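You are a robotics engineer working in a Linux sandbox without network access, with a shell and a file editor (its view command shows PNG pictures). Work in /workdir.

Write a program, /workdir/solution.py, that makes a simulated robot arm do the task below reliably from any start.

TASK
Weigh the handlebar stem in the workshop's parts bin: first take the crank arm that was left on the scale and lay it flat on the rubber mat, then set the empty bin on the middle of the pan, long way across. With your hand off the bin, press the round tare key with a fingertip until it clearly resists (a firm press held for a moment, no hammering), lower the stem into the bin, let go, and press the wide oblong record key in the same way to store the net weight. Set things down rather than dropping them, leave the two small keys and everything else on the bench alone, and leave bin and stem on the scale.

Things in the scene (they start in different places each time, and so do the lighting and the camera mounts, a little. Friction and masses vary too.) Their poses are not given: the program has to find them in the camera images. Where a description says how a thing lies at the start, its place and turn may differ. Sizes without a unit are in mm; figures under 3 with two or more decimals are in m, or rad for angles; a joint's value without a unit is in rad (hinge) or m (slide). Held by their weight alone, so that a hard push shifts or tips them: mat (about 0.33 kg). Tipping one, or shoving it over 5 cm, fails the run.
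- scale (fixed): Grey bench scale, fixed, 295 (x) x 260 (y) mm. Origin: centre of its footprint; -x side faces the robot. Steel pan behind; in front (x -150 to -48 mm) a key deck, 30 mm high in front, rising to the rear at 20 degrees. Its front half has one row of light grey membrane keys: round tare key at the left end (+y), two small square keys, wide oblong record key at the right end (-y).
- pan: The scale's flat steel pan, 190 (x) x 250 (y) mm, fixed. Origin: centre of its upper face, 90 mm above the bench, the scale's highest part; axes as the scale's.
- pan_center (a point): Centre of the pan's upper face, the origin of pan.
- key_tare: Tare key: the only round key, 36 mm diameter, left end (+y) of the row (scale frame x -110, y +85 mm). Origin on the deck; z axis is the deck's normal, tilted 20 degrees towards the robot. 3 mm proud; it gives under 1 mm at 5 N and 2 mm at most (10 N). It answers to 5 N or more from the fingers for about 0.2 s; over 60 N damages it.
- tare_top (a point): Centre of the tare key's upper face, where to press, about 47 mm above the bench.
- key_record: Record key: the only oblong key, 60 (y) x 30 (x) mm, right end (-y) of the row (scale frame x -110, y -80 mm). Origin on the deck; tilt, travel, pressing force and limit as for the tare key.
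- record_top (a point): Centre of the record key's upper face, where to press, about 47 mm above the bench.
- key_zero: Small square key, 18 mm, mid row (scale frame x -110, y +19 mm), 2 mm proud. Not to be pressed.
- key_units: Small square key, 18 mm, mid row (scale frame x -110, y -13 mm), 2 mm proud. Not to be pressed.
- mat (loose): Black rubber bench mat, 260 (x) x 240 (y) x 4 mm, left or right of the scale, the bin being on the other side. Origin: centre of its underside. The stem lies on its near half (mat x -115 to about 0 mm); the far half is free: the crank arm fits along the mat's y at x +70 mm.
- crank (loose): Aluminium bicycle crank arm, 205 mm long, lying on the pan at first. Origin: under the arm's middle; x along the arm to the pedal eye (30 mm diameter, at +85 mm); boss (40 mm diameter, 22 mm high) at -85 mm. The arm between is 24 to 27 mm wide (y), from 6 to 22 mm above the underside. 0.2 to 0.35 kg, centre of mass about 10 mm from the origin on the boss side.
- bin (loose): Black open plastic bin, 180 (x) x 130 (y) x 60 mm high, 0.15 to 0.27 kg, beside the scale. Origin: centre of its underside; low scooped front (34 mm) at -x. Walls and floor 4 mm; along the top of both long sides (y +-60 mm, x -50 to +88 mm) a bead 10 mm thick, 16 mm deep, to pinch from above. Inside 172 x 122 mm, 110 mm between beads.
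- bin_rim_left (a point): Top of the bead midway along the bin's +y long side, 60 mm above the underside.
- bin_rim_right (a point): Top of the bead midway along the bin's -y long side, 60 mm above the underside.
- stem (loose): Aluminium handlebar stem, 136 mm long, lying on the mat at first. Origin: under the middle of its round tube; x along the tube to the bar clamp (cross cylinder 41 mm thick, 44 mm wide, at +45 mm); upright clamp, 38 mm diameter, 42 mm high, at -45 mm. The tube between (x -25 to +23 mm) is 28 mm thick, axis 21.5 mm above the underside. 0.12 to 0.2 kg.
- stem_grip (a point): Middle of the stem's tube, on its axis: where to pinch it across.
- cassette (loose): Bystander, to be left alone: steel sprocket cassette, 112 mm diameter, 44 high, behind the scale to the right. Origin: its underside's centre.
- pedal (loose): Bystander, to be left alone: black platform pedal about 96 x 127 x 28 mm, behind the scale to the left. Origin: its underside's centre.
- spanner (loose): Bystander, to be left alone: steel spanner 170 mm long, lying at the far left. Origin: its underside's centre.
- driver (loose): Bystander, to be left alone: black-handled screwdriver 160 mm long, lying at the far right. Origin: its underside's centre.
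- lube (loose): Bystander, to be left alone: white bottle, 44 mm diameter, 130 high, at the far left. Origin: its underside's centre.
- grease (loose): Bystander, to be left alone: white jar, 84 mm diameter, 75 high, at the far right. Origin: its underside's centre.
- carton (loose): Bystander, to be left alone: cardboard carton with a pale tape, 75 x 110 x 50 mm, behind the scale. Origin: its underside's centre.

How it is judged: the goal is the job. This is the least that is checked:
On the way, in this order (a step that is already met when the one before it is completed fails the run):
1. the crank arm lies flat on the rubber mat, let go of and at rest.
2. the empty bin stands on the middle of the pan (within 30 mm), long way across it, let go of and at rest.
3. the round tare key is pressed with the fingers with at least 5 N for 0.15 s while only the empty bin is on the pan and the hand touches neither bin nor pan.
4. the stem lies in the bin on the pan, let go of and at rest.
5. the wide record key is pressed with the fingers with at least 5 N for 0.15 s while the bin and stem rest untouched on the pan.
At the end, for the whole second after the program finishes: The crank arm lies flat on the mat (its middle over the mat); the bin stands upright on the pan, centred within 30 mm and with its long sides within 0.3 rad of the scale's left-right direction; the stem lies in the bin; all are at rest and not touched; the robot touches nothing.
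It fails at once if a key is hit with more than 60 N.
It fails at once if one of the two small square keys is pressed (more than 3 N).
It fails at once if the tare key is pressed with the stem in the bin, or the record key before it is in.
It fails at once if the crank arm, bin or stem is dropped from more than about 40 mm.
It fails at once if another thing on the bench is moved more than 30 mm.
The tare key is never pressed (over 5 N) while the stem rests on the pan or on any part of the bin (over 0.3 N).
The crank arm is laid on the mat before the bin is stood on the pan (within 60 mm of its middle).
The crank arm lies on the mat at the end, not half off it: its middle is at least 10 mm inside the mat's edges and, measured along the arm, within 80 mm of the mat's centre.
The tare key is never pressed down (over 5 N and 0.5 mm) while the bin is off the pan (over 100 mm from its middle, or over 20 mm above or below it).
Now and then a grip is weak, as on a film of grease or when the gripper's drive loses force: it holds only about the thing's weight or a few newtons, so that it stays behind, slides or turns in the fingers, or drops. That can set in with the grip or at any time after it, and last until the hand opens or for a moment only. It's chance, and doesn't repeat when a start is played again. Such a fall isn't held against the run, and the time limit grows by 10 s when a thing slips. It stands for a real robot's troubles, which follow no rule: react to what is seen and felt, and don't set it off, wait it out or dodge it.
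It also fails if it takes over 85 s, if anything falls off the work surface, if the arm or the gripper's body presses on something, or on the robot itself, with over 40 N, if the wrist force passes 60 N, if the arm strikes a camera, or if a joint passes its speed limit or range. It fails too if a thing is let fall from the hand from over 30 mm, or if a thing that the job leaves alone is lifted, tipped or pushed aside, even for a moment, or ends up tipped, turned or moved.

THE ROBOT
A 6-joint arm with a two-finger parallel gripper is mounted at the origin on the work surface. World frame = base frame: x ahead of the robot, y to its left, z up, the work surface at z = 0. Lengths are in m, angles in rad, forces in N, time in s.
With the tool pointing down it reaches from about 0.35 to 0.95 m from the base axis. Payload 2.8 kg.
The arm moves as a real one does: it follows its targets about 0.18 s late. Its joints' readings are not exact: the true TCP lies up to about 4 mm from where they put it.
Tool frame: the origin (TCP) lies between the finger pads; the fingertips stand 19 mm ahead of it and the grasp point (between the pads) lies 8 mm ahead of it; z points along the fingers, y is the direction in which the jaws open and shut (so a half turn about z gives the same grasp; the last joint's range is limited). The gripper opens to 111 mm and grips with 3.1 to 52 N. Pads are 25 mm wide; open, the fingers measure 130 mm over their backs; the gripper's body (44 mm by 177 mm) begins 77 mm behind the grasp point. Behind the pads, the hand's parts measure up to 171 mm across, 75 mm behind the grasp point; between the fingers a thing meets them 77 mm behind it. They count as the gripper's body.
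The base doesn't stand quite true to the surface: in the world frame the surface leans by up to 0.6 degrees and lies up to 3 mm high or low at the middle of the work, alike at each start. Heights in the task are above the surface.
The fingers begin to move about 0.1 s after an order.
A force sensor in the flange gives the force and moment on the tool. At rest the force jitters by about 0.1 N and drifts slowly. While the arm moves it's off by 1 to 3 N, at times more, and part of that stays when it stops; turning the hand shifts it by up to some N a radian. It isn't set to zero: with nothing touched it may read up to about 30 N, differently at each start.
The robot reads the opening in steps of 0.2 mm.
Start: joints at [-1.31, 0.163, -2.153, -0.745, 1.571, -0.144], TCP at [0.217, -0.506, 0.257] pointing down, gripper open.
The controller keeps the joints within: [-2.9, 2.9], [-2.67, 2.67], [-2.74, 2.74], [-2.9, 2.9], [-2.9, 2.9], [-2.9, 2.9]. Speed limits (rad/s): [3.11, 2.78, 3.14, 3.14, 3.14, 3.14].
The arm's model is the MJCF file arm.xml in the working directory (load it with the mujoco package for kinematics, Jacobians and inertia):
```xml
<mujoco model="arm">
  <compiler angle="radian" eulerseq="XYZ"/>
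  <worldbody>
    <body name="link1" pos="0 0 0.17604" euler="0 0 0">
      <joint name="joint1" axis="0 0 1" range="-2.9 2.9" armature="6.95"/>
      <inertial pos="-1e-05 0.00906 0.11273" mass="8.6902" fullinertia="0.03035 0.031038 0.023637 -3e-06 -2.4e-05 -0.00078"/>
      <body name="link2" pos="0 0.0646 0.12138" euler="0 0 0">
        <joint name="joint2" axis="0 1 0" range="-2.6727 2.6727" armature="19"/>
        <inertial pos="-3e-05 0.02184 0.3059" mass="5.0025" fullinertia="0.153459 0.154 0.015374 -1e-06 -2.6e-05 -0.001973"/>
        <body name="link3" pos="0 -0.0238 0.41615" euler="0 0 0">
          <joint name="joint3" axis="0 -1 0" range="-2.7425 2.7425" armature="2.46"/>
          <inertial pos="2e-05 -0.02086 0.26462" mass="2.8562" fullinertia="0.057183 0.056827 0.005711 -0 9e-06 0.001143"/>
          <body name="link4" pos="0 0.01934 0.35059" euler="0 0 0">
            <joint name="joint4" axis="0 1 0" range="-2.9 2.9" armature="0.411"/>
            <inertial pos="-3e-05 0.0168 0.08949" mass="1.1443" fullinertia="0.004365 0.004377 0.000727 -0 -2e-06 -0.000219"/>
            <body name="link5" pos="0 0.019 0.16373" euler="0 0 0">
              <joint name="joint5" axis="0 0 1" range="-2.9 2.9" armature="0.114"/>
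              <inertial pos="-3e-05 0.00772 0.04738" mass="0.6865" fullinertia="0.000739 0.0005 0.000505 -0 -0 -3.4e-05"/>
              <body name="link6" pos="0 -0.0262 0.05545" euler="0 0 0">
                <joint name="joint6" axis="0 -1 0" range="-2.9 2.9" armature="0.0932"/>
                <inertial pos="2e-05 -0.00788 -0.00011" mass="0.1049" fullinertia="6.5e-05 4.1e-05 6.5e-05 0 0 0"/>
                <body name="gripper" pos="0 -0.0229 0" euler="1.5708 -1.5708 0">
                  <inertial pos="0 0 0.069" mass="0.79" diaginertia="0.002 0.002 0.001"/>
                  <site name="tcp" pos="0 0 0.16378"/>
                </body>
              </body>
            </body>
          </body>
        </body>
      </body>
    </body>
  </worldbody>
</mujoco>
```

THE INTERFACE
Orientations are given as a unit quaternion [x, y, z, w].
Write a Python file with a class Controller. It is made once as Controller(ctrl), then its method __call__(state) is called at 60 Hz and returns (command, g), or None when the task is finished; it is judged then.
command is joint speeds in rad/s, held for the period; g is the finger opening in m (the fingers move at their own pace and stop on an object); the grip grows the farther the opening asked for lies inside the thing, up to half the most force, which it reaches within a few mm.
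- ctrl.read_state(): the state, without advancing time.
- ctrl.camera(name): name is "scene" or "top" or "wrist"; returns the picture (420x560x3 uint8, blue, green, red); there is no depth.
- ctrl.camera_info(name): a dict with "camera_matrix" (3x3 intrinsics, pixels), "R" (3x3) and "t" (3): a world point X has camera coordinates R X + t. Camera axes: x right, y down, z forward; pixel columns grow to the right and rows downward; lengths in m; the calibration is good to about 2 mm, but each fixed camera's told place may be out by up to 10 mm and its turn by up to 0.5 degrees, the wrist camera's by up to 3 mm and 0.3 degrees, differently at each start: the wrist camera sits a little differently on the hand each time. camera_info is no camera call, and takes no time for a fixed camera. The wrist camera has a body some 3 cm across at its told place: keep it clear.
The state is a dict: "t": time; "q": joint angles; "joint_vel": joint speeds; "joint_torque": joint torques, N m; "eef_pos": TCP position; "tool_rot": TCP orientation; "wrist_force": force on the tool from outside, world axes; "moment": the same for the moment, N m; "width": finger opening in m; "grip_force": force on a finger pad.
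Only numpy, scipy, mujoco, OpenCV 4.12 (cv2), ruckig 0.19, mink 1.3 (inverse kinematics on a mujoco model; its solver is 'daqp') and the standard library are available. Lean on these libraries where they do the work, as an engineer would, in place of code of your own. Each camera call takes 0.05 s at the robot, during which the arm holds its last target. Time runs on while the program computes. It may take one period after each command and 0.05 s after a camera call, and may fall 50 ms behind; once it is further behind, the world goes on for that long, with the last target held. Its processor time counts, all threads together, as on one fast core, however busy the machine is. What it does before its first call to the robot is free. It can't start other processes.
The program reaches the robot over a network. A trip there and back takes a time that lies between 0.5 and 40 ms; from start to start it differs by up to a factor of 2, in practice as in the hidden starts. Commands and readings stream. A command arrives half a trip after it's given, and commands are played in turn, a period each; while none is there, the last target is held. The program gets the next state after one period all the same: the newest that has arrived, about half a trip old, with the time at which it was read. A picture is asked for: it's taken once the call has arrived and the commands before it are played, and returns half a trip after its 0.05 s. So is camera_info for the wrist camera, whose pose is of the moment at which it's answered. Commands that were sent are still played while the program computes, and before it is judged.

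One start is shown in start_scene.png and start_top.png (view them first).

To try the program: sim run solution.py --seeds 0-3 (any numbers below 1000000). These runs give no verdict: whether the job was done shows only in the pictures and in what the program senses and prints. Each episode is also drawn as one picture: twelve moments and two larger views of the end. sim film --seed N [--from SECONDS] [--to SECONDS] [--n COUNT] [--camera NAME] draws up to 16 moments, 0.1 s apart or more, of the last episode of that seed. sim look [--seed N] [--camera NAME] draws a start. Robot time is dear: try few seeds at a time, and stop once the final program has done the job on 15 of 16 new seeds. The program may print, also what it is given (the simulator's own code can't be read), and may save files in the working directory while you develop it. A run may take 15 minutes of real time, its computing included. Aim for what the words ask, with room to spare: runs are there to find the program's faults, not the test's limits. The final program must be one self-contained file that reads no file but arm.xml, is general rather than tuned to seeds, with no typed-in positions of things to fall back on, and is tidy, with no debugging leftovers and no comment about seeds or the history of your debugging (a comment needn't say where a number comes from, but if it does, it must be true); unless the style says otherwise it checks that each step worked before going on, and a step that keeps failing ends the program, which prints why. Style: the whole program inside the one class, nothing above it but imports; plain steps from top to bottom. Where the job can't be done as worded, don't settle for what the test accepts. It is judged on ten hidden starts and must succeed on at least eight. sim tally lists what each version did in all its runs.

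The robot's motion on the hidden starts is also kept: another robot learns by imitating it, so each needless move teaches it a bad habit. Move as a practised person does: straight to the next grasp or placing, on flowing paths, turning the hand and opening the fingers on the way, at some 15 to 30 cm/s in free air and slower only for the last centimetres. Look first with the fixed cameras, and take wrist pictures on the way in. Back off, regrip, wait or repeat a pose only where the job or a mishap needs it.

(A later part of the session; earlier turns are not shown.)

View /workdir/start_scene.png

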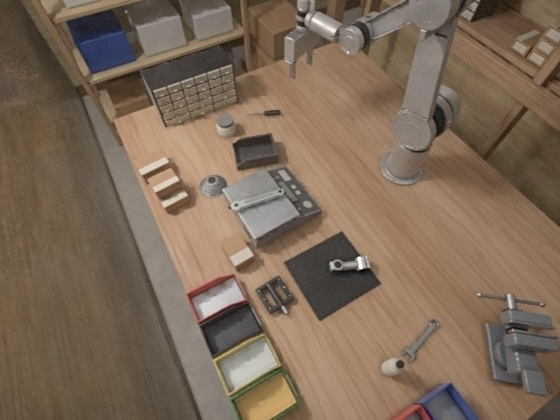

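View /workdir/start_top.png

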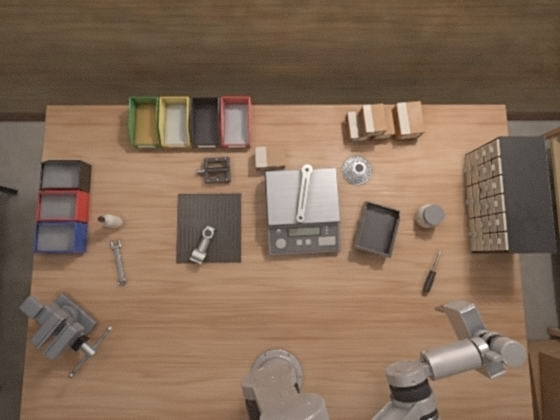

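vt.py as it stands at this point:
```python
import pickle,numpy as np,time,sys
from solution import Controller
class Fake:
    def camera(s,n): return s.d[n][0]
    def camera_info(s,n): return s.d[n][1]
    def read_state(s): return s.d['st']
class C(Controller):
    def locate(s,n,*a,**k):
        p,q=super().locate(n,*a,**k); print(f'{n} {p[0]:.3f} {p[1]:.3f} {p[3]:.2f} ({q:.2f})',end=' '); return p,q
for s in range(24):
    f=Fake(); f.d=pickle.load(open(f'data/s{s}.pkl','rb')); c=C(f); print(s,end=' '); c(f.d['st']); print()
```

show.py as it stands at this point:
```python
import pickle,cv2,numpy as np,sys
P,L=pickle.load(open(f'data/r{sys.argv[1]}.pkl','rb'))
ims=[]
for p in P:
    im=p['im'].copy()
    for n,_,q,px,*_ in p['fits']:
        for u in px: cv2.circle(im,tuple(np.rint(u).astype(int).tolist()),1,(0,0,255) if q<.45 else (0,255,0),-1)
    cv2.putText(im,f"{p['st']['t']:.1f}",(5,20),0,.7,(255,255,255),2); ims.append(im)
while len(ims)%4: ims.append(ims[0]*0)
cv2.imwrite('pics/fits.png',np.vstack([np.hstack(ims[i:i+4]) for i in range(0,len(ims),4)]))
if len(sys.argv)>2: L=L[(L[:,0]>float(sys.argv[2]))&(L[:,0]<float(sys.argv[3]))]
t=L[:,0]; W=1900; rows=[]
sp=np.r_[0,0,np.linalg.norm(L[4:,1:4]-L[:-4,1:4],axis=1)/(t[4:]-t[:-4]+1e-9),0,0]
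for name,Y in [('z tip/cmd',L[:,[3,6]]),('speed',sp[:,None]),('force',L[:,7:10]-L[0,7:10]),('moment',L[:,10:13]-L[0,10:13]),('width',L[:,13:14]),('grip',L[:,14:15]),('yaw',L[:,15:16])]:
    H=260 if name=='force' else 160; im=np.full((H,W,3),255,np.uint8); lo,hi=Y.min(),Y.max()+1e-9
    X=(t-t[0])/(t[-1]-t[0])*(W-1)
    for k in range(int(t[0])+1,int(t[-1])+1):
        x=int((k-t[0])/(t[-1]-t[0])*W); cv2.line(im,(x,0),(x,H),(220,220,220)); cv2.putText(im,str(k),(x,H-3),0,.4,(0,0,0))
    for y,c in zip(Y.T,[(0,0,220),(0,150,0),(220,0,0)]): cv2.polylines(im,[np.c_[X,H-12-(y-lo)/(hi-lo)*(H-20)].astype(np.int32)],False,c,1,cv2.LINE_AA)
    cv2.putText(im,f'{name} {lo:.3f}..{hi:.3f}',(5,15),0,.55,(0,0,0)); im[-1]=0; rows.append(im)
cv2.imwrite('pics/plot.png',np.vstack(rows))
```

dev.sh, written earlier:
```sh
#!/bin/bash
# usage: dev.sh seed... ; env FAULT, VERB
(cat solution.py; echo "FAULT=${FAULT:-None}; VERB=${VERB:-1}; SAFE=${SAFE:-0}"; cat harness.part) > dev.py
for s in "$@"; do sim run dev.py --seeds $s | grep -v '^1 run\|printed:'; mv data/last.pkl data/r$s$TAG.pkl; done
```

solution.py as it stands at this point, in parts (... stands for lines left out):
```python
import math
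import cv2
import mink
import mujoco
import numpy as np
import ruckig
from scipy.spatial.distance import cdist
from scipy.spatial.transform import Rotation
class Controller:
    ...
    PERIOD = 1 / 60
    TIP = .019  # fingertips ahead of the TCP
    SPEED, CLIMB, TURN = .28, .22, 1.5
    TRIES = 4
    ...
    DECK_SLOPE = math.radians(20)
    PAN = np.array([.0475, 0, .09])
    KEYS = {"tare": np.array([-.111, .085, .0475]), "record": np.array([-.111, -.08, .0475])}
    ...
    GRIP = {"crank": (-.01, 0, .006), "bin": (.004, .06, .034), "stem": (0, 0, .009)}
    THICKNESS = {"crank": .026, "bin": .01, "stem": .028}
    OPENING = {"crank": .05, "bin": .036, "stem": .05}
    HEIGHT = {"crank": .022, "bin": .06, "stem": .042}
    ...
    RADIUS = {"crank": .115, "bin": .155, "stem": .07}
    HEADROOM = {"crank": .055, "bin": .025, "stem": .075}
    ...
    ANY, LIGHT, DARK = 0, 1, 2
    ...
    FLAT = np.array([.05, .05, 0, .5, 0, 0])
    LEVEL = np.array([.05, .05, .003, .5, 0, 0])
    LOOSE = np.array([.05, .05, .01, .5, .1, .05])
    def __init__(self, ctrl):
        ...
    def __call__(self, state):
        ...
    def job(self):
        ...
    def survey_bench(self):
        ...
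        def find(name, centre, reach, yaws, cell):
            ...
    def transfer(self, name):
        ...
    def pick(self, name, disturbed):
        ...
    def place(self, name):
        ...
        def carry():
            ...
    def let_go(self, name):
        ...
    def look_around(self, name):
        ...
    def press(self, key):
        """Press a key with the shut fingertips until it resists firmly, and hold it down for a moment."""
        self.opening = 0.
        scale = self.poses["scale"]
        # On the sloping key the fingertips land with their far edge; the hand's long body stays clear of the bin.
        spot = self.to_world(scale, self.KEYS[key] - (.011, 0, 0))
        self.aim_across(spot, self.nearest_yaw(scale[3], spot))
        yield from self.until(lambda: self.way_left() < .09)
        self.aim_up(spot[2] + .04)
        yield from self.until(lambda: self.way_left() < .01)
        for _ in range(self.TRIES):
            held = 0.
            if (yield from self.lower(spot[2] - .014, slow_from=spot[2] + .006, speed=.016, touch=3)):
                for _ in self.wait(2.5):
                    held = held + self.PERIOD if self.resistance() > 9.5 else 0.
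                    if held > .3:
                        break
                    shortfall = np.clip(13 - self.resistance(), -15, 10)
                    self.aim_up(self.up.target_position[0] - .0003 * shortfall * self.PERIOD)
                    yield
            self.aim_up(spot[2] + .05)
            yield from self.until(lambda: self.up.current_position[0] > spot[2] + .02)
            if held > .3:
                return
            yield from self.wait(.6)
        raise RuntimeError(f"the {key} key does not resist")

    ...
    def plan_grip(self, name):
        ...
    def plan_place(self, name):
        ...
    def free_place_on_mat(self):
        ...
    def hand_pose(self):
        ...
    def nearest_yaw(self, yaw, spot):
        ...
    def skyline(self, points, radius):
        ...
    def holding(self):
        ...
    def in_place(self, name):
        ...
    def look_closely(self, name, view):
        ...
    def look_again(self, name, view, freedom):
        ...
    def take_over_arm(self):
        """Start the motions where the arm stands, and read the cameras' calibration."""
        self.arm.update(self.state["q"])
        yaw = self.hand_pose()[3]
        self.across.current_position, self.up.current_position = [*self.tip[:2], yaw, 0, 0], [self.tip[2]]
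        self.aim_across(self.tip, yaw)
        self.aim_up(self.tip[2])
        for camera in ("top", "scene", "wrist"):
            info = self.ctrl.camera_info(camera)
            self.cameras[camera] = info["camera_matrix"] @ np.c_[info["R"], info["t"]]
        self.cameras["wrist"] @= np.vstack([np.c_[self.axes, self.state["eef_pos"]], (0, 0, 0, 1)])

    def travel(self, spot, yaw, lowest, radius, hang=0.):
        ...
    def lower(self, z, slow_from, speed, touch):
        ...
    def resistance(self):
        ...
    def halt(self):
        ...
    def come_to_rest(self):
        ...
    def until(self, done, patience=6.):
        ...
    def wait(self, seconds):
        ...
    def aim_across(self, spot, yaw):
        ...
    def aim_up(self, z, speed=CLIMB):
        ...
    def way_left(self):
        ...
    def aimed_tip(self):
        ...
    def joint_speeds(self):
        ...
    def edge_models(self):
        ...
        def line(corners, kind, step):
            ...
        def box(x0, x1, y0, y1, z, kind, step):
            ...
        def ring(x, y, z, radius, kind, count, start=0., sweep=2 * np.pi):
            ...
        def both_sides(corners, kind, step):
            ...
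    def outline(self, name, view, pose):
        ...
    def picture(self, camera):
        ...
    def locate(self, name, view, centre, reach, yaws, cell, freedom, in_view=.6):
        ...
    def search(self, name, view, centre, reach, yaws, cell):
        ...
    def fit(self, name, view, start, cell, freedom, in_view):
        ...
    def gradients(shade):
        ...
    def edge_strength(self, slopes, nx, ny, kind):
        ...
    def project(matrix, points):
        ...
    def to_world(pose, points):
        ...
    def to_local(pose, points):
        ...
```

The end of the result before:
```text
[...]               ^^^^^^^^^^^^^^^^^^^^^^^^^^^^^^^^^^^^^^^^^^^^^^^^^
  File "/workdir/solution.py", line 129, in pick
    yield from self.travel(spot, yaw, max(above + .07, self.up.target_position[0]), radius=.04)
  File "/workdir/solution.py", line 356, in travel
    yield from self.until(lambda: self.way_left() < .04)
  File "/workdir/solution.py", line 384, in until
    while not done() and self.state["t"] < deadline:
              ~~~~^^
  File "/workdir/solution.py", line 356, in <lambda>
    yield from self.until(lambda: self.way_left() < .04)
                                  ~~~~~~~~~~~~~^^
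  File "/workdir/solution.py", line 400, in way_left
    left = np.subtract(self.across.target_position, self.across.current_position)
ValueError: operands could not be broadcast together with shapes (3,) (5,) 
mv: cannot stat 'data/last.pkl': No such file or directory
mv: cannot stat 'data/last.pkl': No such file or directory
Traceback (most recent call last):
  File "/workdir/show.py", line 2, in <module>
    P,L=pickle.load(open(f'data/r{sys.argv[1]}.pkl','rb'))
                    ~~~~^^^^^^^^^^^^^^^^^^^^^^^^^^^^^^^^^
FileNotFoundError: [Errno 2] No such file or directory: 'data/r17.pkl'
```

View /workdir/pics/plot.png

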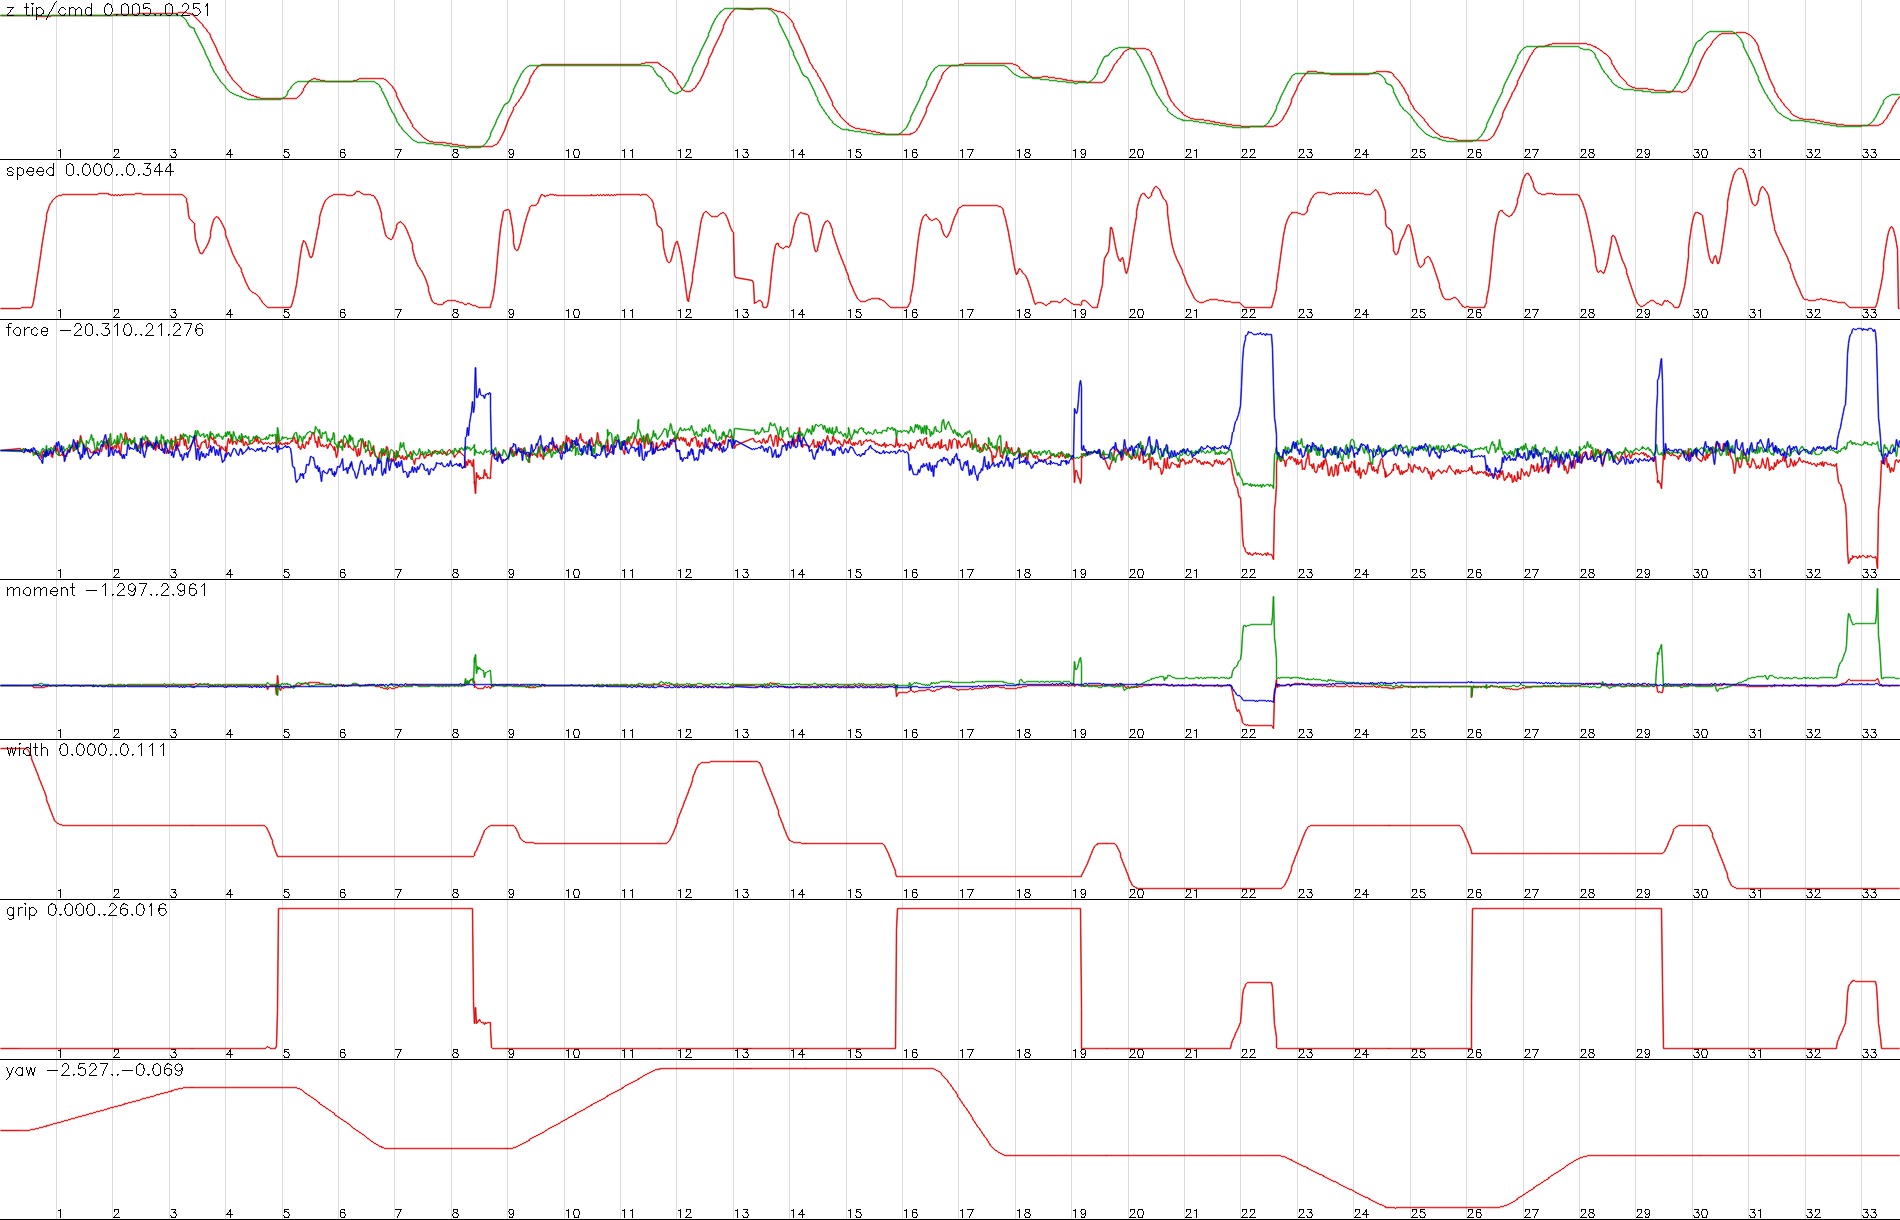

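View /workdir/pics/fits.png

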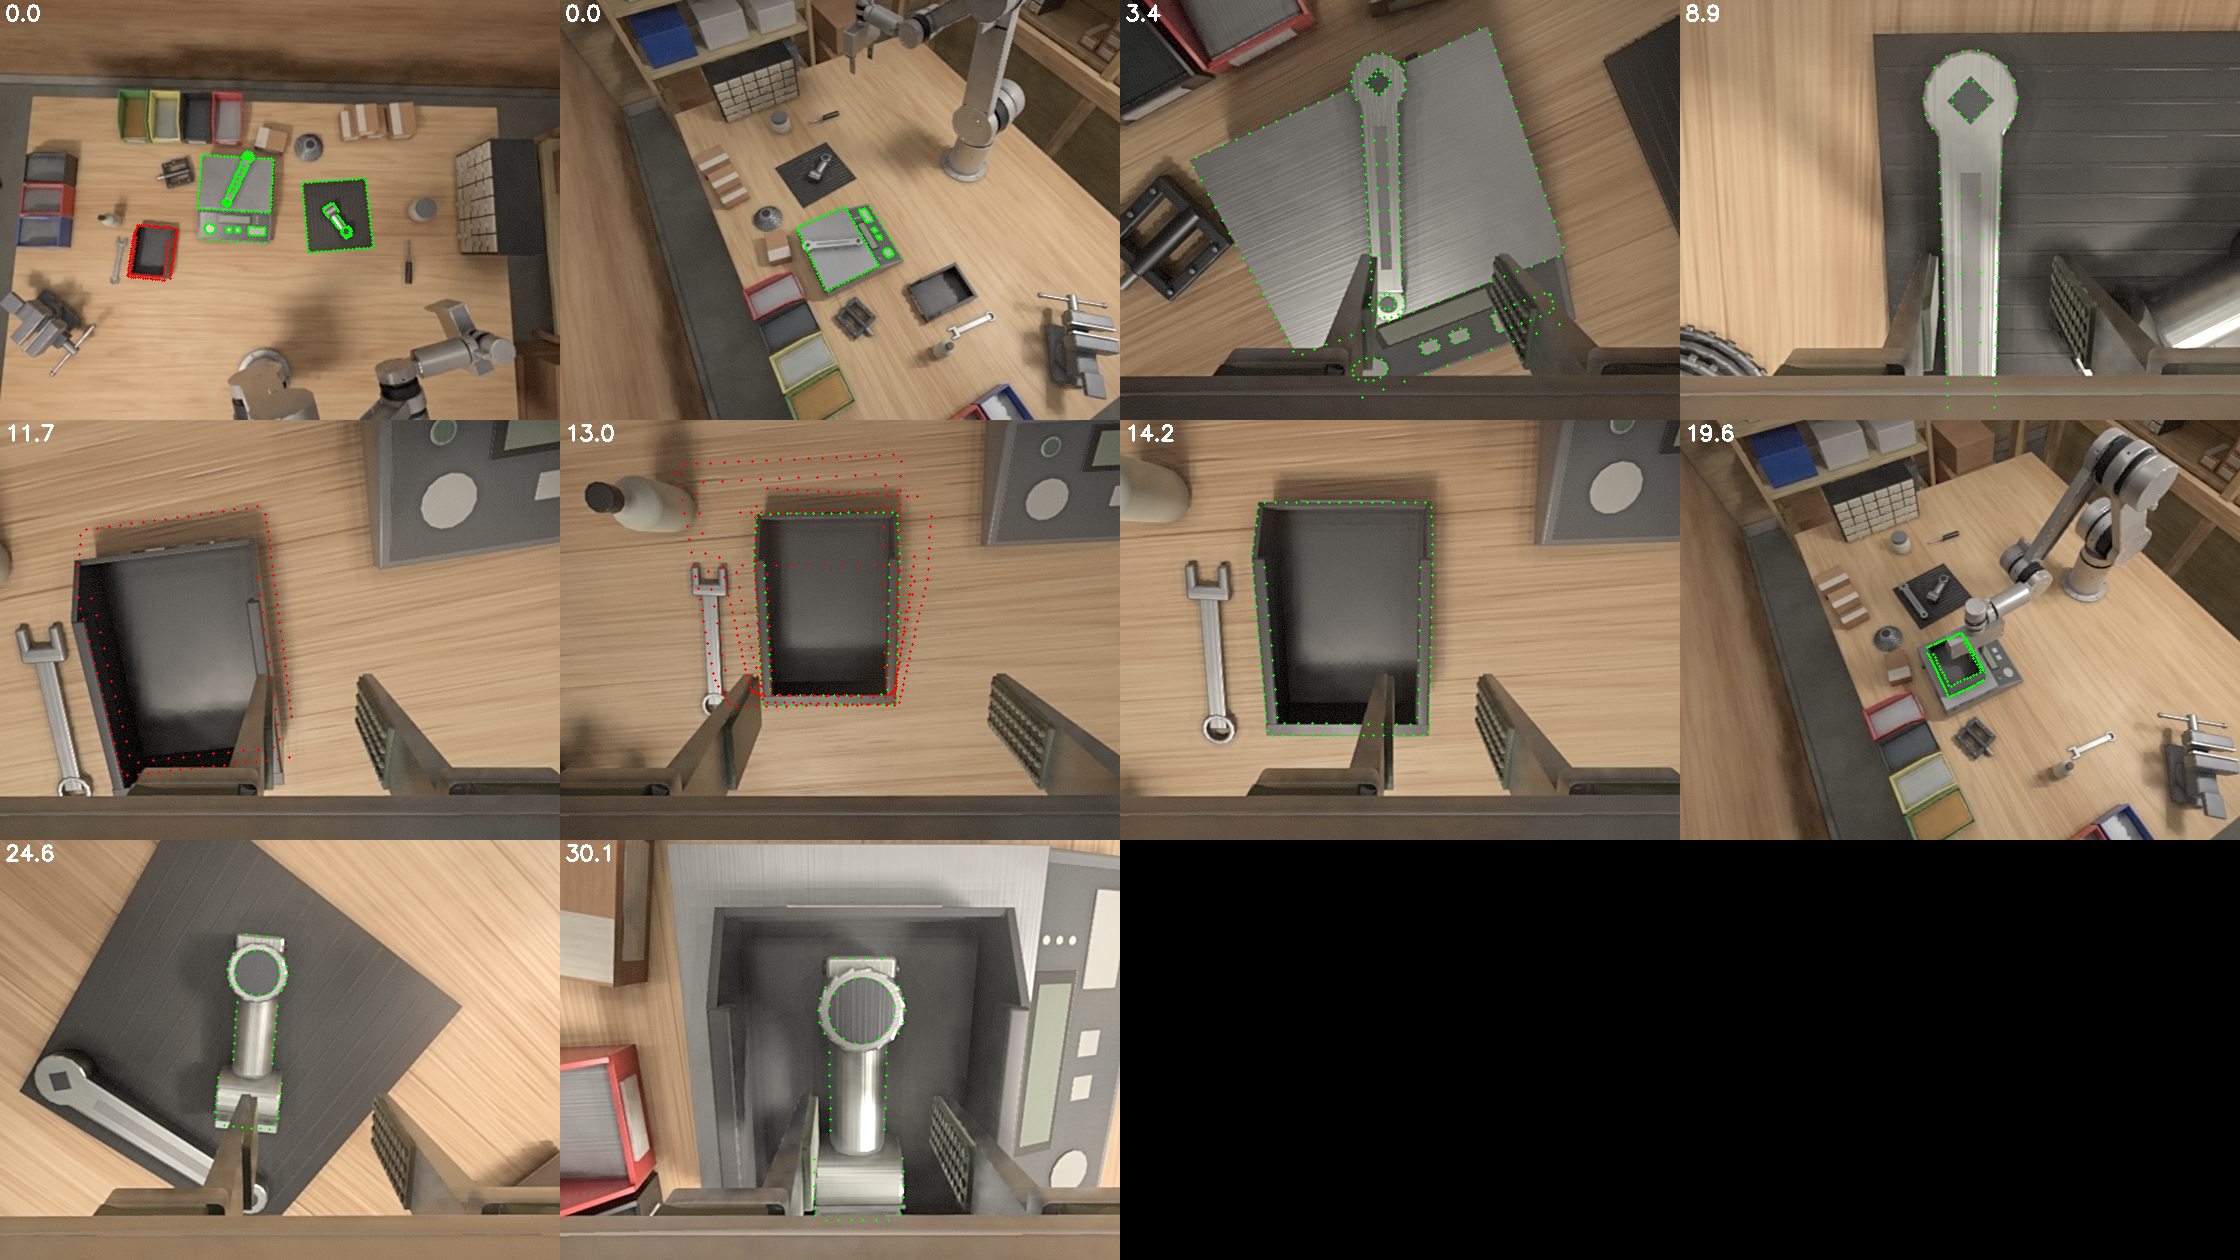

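```bash
cd /workdir; sed -i 's/\[\*self.tip\[:2\], yaw, 0, 0\]/[*self.tip[:2], yaw]/; s/speed=.016, touch=3/speed=.013, touch=3/' solution.py; python vt.py && ./dev.sh 1 17 && python show.py 17
```

View /workdir/pics/plot.png

View /workdir/pics/fits.png

```text
0 scale 0.535 0.041 0.08 (0.82) mat 0.469 0.356 -0.10 (0.89) bin 0.489 -0.370 3.31 (0.60) crank 0.568 0.052 3.58 (0.82) stem 0.432 0.417 2.83 (0.67) 
1 scale 0.611 0.122 -0.04 (0.80) mat 0.566 -0.249 0.09 (0.76) bin 0.418 0.410 3.07 (0.42) crank 0.668 0.114 2.74 (0.68) stem 0.539 -0.246 0.61 (0.68) 
2 scale 0.541 -0.064 -0.01 (0.78) mat 0.468 0.272 -0.08 (0.90) bin 0.427 -0.314 2.78 (0.60) crank 0.594 -0.069 3.59 (0.76) stem 0.433 0.306 4.13 (0.50) 
3 scale 0.595 0.046 -0.01 (0.80) mat 0.534 -0.302 0.02 (0.92) bin 0.392 0.442 2.87 (0.53) crank 0.645 0.053 2.91 (0.75) stem 0.552 -0.312 2.30 (0.67) 
4 scale 0.566 -0.074 -0.02 (0.76) mat 0.534 0.241 -0.09 (0.63) bin 0.405 -0.393 2.89 (0.46) crank 0.624 -0.061 3.59 (0.83) stem 0.540 0.276 3.41 (0.69) 
5 scale 0.595 0.024 -0.02 (0.76) mat 0.494 -0.343 -0.05 (0.84) bin 0.420 0.365 5.91 (0.49) crank 0.657 0.033 3.01 (0.73) stem 0.478 -0.319 1.61 (0.57) 
6 scale 0.565 -0.001 -0.11 (0.76) mat 0.525 0.376 -0.02 (0.73) bin 0.451 -0.359 3.01 (0.56) crank 0.630 0.002 2.58 (0.69) stem 0.463 0.393 3.25 (0.64) 
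7 scale 0.582 0.024 -0.06 (0.80) mat 0.520 -0.295 -0.05 (0.87) bin 0.487 0.294 0.25 (0.45) crank 0.628 0.023 3.58 (0.79) stem 0.571 -0.272 1.91 (0.71) 
8 scale 0.539 -0.114 -0.08 (0.79) mat 0.477 0.275 0.06 (0.78) bin 0.404 -0.391 3.04 (0.49) crank 0.579 -0.108 2.82 (0.79) stem 0.489 0.306 4.82 (0.72) 
9 scale 0.585 0.027 -0.12 (0.80) mat 0.541 -0.307 0.05 (0.87) bin 0.479 0.397 3.46 (0.55) crank 0.644 0.034 2.84 (0.65) stem 0.490 -0.356 2.26 (0.57) 
10 scale 0.584 0.019 0.02 (0.79) mat 0.533 0.330 -0.07 (0.80) bin 0.453 -0.353 3.42 (0.56) crank 0.640 0.029 2.81 (0.72) stem 0.583 0.323 1.23 (0.71) 
11 scale 0.536 -0.098 0.04 (0.82) mat 0.456 0.260 -0.09 (0.67) bin 0.547 -0.396 2.86 (0.52) crank 0.578 -0.107 3.35 (0.70) stem 0.471 0.260 3.75 (0.74) 
12 scale 0.553 -0.033 -0.10 (0.80) mat 0.476 -0.352 -0.07 (0.89) bin 0.415 0.462 2.83 (0.59) crank 0.593 -0.039 3.01 (0.79) stem 0.479 -0.325 2.65 (0.66) 
13 scale 0.565 -0.128 -0.10 (0.80) mat 0.468 -0.445 -0.05 (0.87) bin 0.452 0.440 5.88 (0.53) crank 0.611 -0.123 3.06 (0.76) stem 0.402 -0.430 2.83 (0.70) 
14 scale 0.545 0.049 0.04 (0.81) mat 0.496 -0.321 0.08 (0.89) bin 0.435 0.423 3.31 (0.61) crank 0.602 0.048 2.91 (0.68) stem 0.470 -0.398 3.26 (0.73) 
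15 scale 0.593 0.004 0.01 (0.85) mat 0.527 0.344 -0.09 (0.86) bin 0.404 -0.359 6.21 (0.47) crank 0.655 -0.009 3.04 (0.68) stem 0.462 0.352 2.87 (0.62) 
16 scale 0.596 -0.118 -0.08 (0.80) mat 0.532 -0.464 -0.03 (0.81) bin 0.417 0.329 3.43 (0.58) crank 0.651 -0.108 3.22 (0.76) stem 0.465 -0.465 3.58 (0.66) 
17 scale 0.532 -0.014 -0.09 (0.74) mat 0.512 0.340 -0.03 (0.86) bin 0.475 -0.332 3.23 (0.58) crank 0.595 -0.011 3.11 (0.77) stem 0.510 0.363 3.07 (0.68) 
18 scale 0.570 -0.039 0.10 (0.74) mat 0.554 -0.370 -0.09 (0.82) bin 0.512 0.389 3.19 (0.47) crank 0.629 -0.020 3.47 (0.73) stem 0.468 -0.381 1.61 (0.71) 
19 scale 0.609 -0.050 -0.02 (0.78) mat 0.528 -0.425 -0.09 (0.87) bin 0.387 0.398 3.17 (0.57) crank 0.659 -0.045 3.06 (0.82) stem 0.485 -0.424 2.25 (0.56) 
20 scale 0.575 -0.048 -0.04 (0.79) mat 0.518 -0.431 0.01 (0.84) bin 0.471 0.262 3.53 (0.49) crank 0.610 -0.063 3.41 (0.74) stem 0.448 -0.438 3.13 (0.57) 
21 scale 0.581 0.056 0.12 (0.81) mat 0.532 0.436 -0.08 (0.88) bin 0.397 -0.248 2.84 (0.54) crank 0.619 0.072 2.99 (0.68) stem 0.468 0.463 3.00 (0.48) 
22 scale 0.571 0.002 -0.01 (0.79) mat 0.509 -0.338 0.03 (0.87) bin 0.415 0.259 3.40 (0.48) crank 0.614 -0.006 3.06 (0.75) stem 0.443 -0.345 3.05 (0.70) 
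23 scale 0.559 -0.006 -0.11 (0.81) mat 0.516 0.355 -0.08 (0.87) bin 0.386 -0.368 2.90 (0.59) crank 0.605 -0.017 3.07 (0.85) stem 0.542 0.383 3.11 (0.68) 
seed 1: stopped at 8.86 s: the force at the wrist passed 60 N (8.86 s, 0.54 s of it while the program computed)
  peaks (forces smoothed over 0.04 s; joint_speed as a share of its limit): {'wrist_N': 60.38, 'joint_speed': 0.23}
      0.00 top scale [ 0.6113  0.1223 -0.     -0.0358 -0.     -0.    ] 0.81 d=[-38.7 122.3  -0. ]
      0.00 top mat [ 0.5661 -0.2492 -0.      0.0907  0.      0.    ] 0.76 d=[ -45.1 -371.5   -0. ]
      0.00 top bin [ 0.4189  0.4099 -0.      3.0602 -0.      0.    ] 0.42 d=[-107.4 -135.8   -0. ]
      0.00 top crank [ 0.6684  0.1136  0.09    2.7389 -0.      0.    ] 0.68 d=[ 9.7 -7.  -0. ]
      0.00 top stem [ 0.5389 -0.2459  0.004   0.6152  0.     -0.    ] 0.70 d=[-27.2   3.3   0. ]
      3.33 wrist scale [ 0.6179  0.111   0.0011  6.2476  0.     -0.    ] 0.79 d=[  6.7 -11.3   1.1]
      3.33 wrist crank [ 0.6738  0.104   0.0911  2.7345 -0.     -0.    ] 0.50 d=[-1.3  1.7 -0. ]
      4.57 lower -> False tip-z 3.9 w 0.0499
    The crank slipped out of the fingers at 5.5 s.
      6.88 wrist crank [ 0.6472  0.118   0.0462  2.7052  0.2459 -0.0344] 0.50 d=[-25.3  18.6  44.2]
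      6.88 wrist crank [ 0.6723  0.1004  0.0851  2.7406 -0.058   0.0854] 0.70 d=[-0.2  1.1 -6.9]
      6.88 wrist crank [ 0.6876  0.0984  0.0604  2.7011  0.3737 -0.0189] 0.50 d=[15.1 -1.  10.4]
      6.88 wrist crank [ 0.6422  0.1176  0.0594  5.8314 -0.4658  0.0001] 0.58 d=[-30.3  18.3   9.4]
    The crank is not in its place yet at 6.9 s.
      7.64 wrist crank [ 0.6729  0.0987  0.079   2.7322 -0.0739  0.0989] 0.60 d=[ 0.6 -1.7 -6.1]
      8.77 lower -> True tip-z 7.3 w 0.0499
seed 1 drawn, picture: /workdir/pics/film_33_1.png
seed 17: ran (41.83 s, 0.88 s of it while the program computed)
  peaks (forces smoothed over 0.04 s; joint_speed as a share of its limit): {'wrist_N': 17.02, 'joint_speed': 0.54}
      0.00 top scale [ 0.532  -0.0137  0.     -0.0943  0.     -0.    ] 0.73 d=[-118.   -13.7    0. ]
      0.00 top mat [ 0.5118  0.3398 -0.     -0.0278  0.     -0.    ] 0.86 d=[-20.2 353.4  -0. ]
      0.00 top bin [ 0.4748 -0.3321 -0.      3.2251 -0.      0.    ] 0.61 d=[81.9 90.2 -0. ]
      0.00 top crank [ 0.5951 -0.0109  0.09    3.105  -0.      0.    ] 0.77 d=[15.9  7.3  0. ]
      0.00 top stem [0.5096 0.3631 0.004  3.0668 0.     0.    ] 0.68 d=[-2.2 23.4  0. ]
      2.83 wrist scale [ 0.5456 -0.0237  0.0027  6.1863  0.     -0.    ] 0.81 d=[ 13.6 -10.1   2.7]
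      2.83 wrist crank [ 0.6087 -0.0192  0.0927  9.3954  0.     -0.    ] 0.83 d=[-0.   1.9 -0. ]
      4.11 lower -> False tip-z 3.6 w 0.0499
      7.62 lower -> True tip-z 12.0 w 0.0256
      8.26 wrist crank [ 0.5407  0.2791  0.0093  9.3952 -0.      0.    ] 0.72 d=[ 0.5 -0.4  5.5]
      10.68 wrist bin [ 0.4879 -0.344   0.0021  3.2251 -0.      0.    ] 0.70 d=[ 0.4 -1.9 -0.7]
      11.81 lower -> False tip-z 3.6 w 0.0359
    The bin slipped out of the fingers at 12.7 s.
      13.97 wrist bin [ 0.4871 -0.345   0.0047  3.2196  0.0119  0.0021] 0.75 d=[ 0.7 -1.7  2.7]
      13.97 wrist bin [ 0.4971 -0.2916  0.0931  4.7843  0.0105 -0.0132] 0.41 d=[10.7 51.7  1.1]
      13.97 wrist bin [ 0.502  -0.3458  0.0456  3.191   0.4455 -0.0285] 0.41 d=[15.6 -2.5 -4.4]
      13.97 wrist bin [ 0.4939 -0.3465  0.0551  0.0429 -0.4706  0.0394] 0.40 d=[ 7.5 -3.3  5.1]
    The bin is not in its place yet at 14.0 s.
      15.22 wrist bin [ 0.4871 -0.3431  0.0028  3.2166  0.0037 -0.0064] 0.73 d=[ 0.   1.9 -1.9]
      16.52 lower -> False tip-z 3.9 w 0.0359
    The bin slipped out of the fingers at 17.4 s.
      18.67 wrist bin [ 0.4852 -0.3482  0.0004  3.2222  0.0576  0.0458] 0.76 d=[-2.1 -4.6 -1.6]
      18.67 wrist bin [ 0.4994 -0.2902  0.0945  4.7822 -0.0004  0.0097] 0.42 d=[12.1 53.3  2.5]
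      18.67 wrist bin [ 0.4999 -0.3457  0.0388  3.1935  0.4012 -0.0164] 0.46 d=[ 12.6  -2.2 -11.2]
      18.67 wrist bin [ 0.4932 -0.3467  0.0513  0.0454 -0.4413  0.0207] 0.41 d=[ 5.8 -3.2  1.3]
    The bin is not in its place yet at 18.7 s.
      19.93 wrist bin [ 0.4839 -0.3476 -0.002   3.2163  0.029   0.0528] 0.79 d=[-1.3  0.5 -2.4]
      21.27 lower -> False tip-z 3.5 w 0.0359
      25.07 lower -> True tip-z 8.9 w 0.0094
      25.78 wrist bin [ 0.5934 -0.0288  0.0872  4.6118 -0.      0.    ] 0.57 d=[-0.4 -0.5  0.5]
      28.72 lower -> True tip-z 10.6 w 0.0004
      30.87 wrist mat [ 0.5266  0.3327 -0.0011  6.2581 -0.     -0.    ] 0.82 d=[ 0.3  2.9 -3.8]
      30.87 wrist stem [0.5229 0.3566 0.0029 3.0836 0.     0.    ] 0.65 d=[-1.3  3.5  0. ]
      32.00 lower -> False tip-z 3.9 w 0.0499
      35.82 lower -> True tip-z 14.6 w 0.0276
      36.53 wrist stem [ 0.5963 -0.0286  0.1016  4.6144  0.      0.    ] 0.68 d=[2.  0.3 5.2]
      39.42 lower -> True tip-z 11.9 w 0.0004
    Done: the stem's net weight is recorded.
seed 17 drawn, picture: /workdir/pics/film_34_17.png
mv: cannot stat 'data/last.pkl': No such file or directory
```

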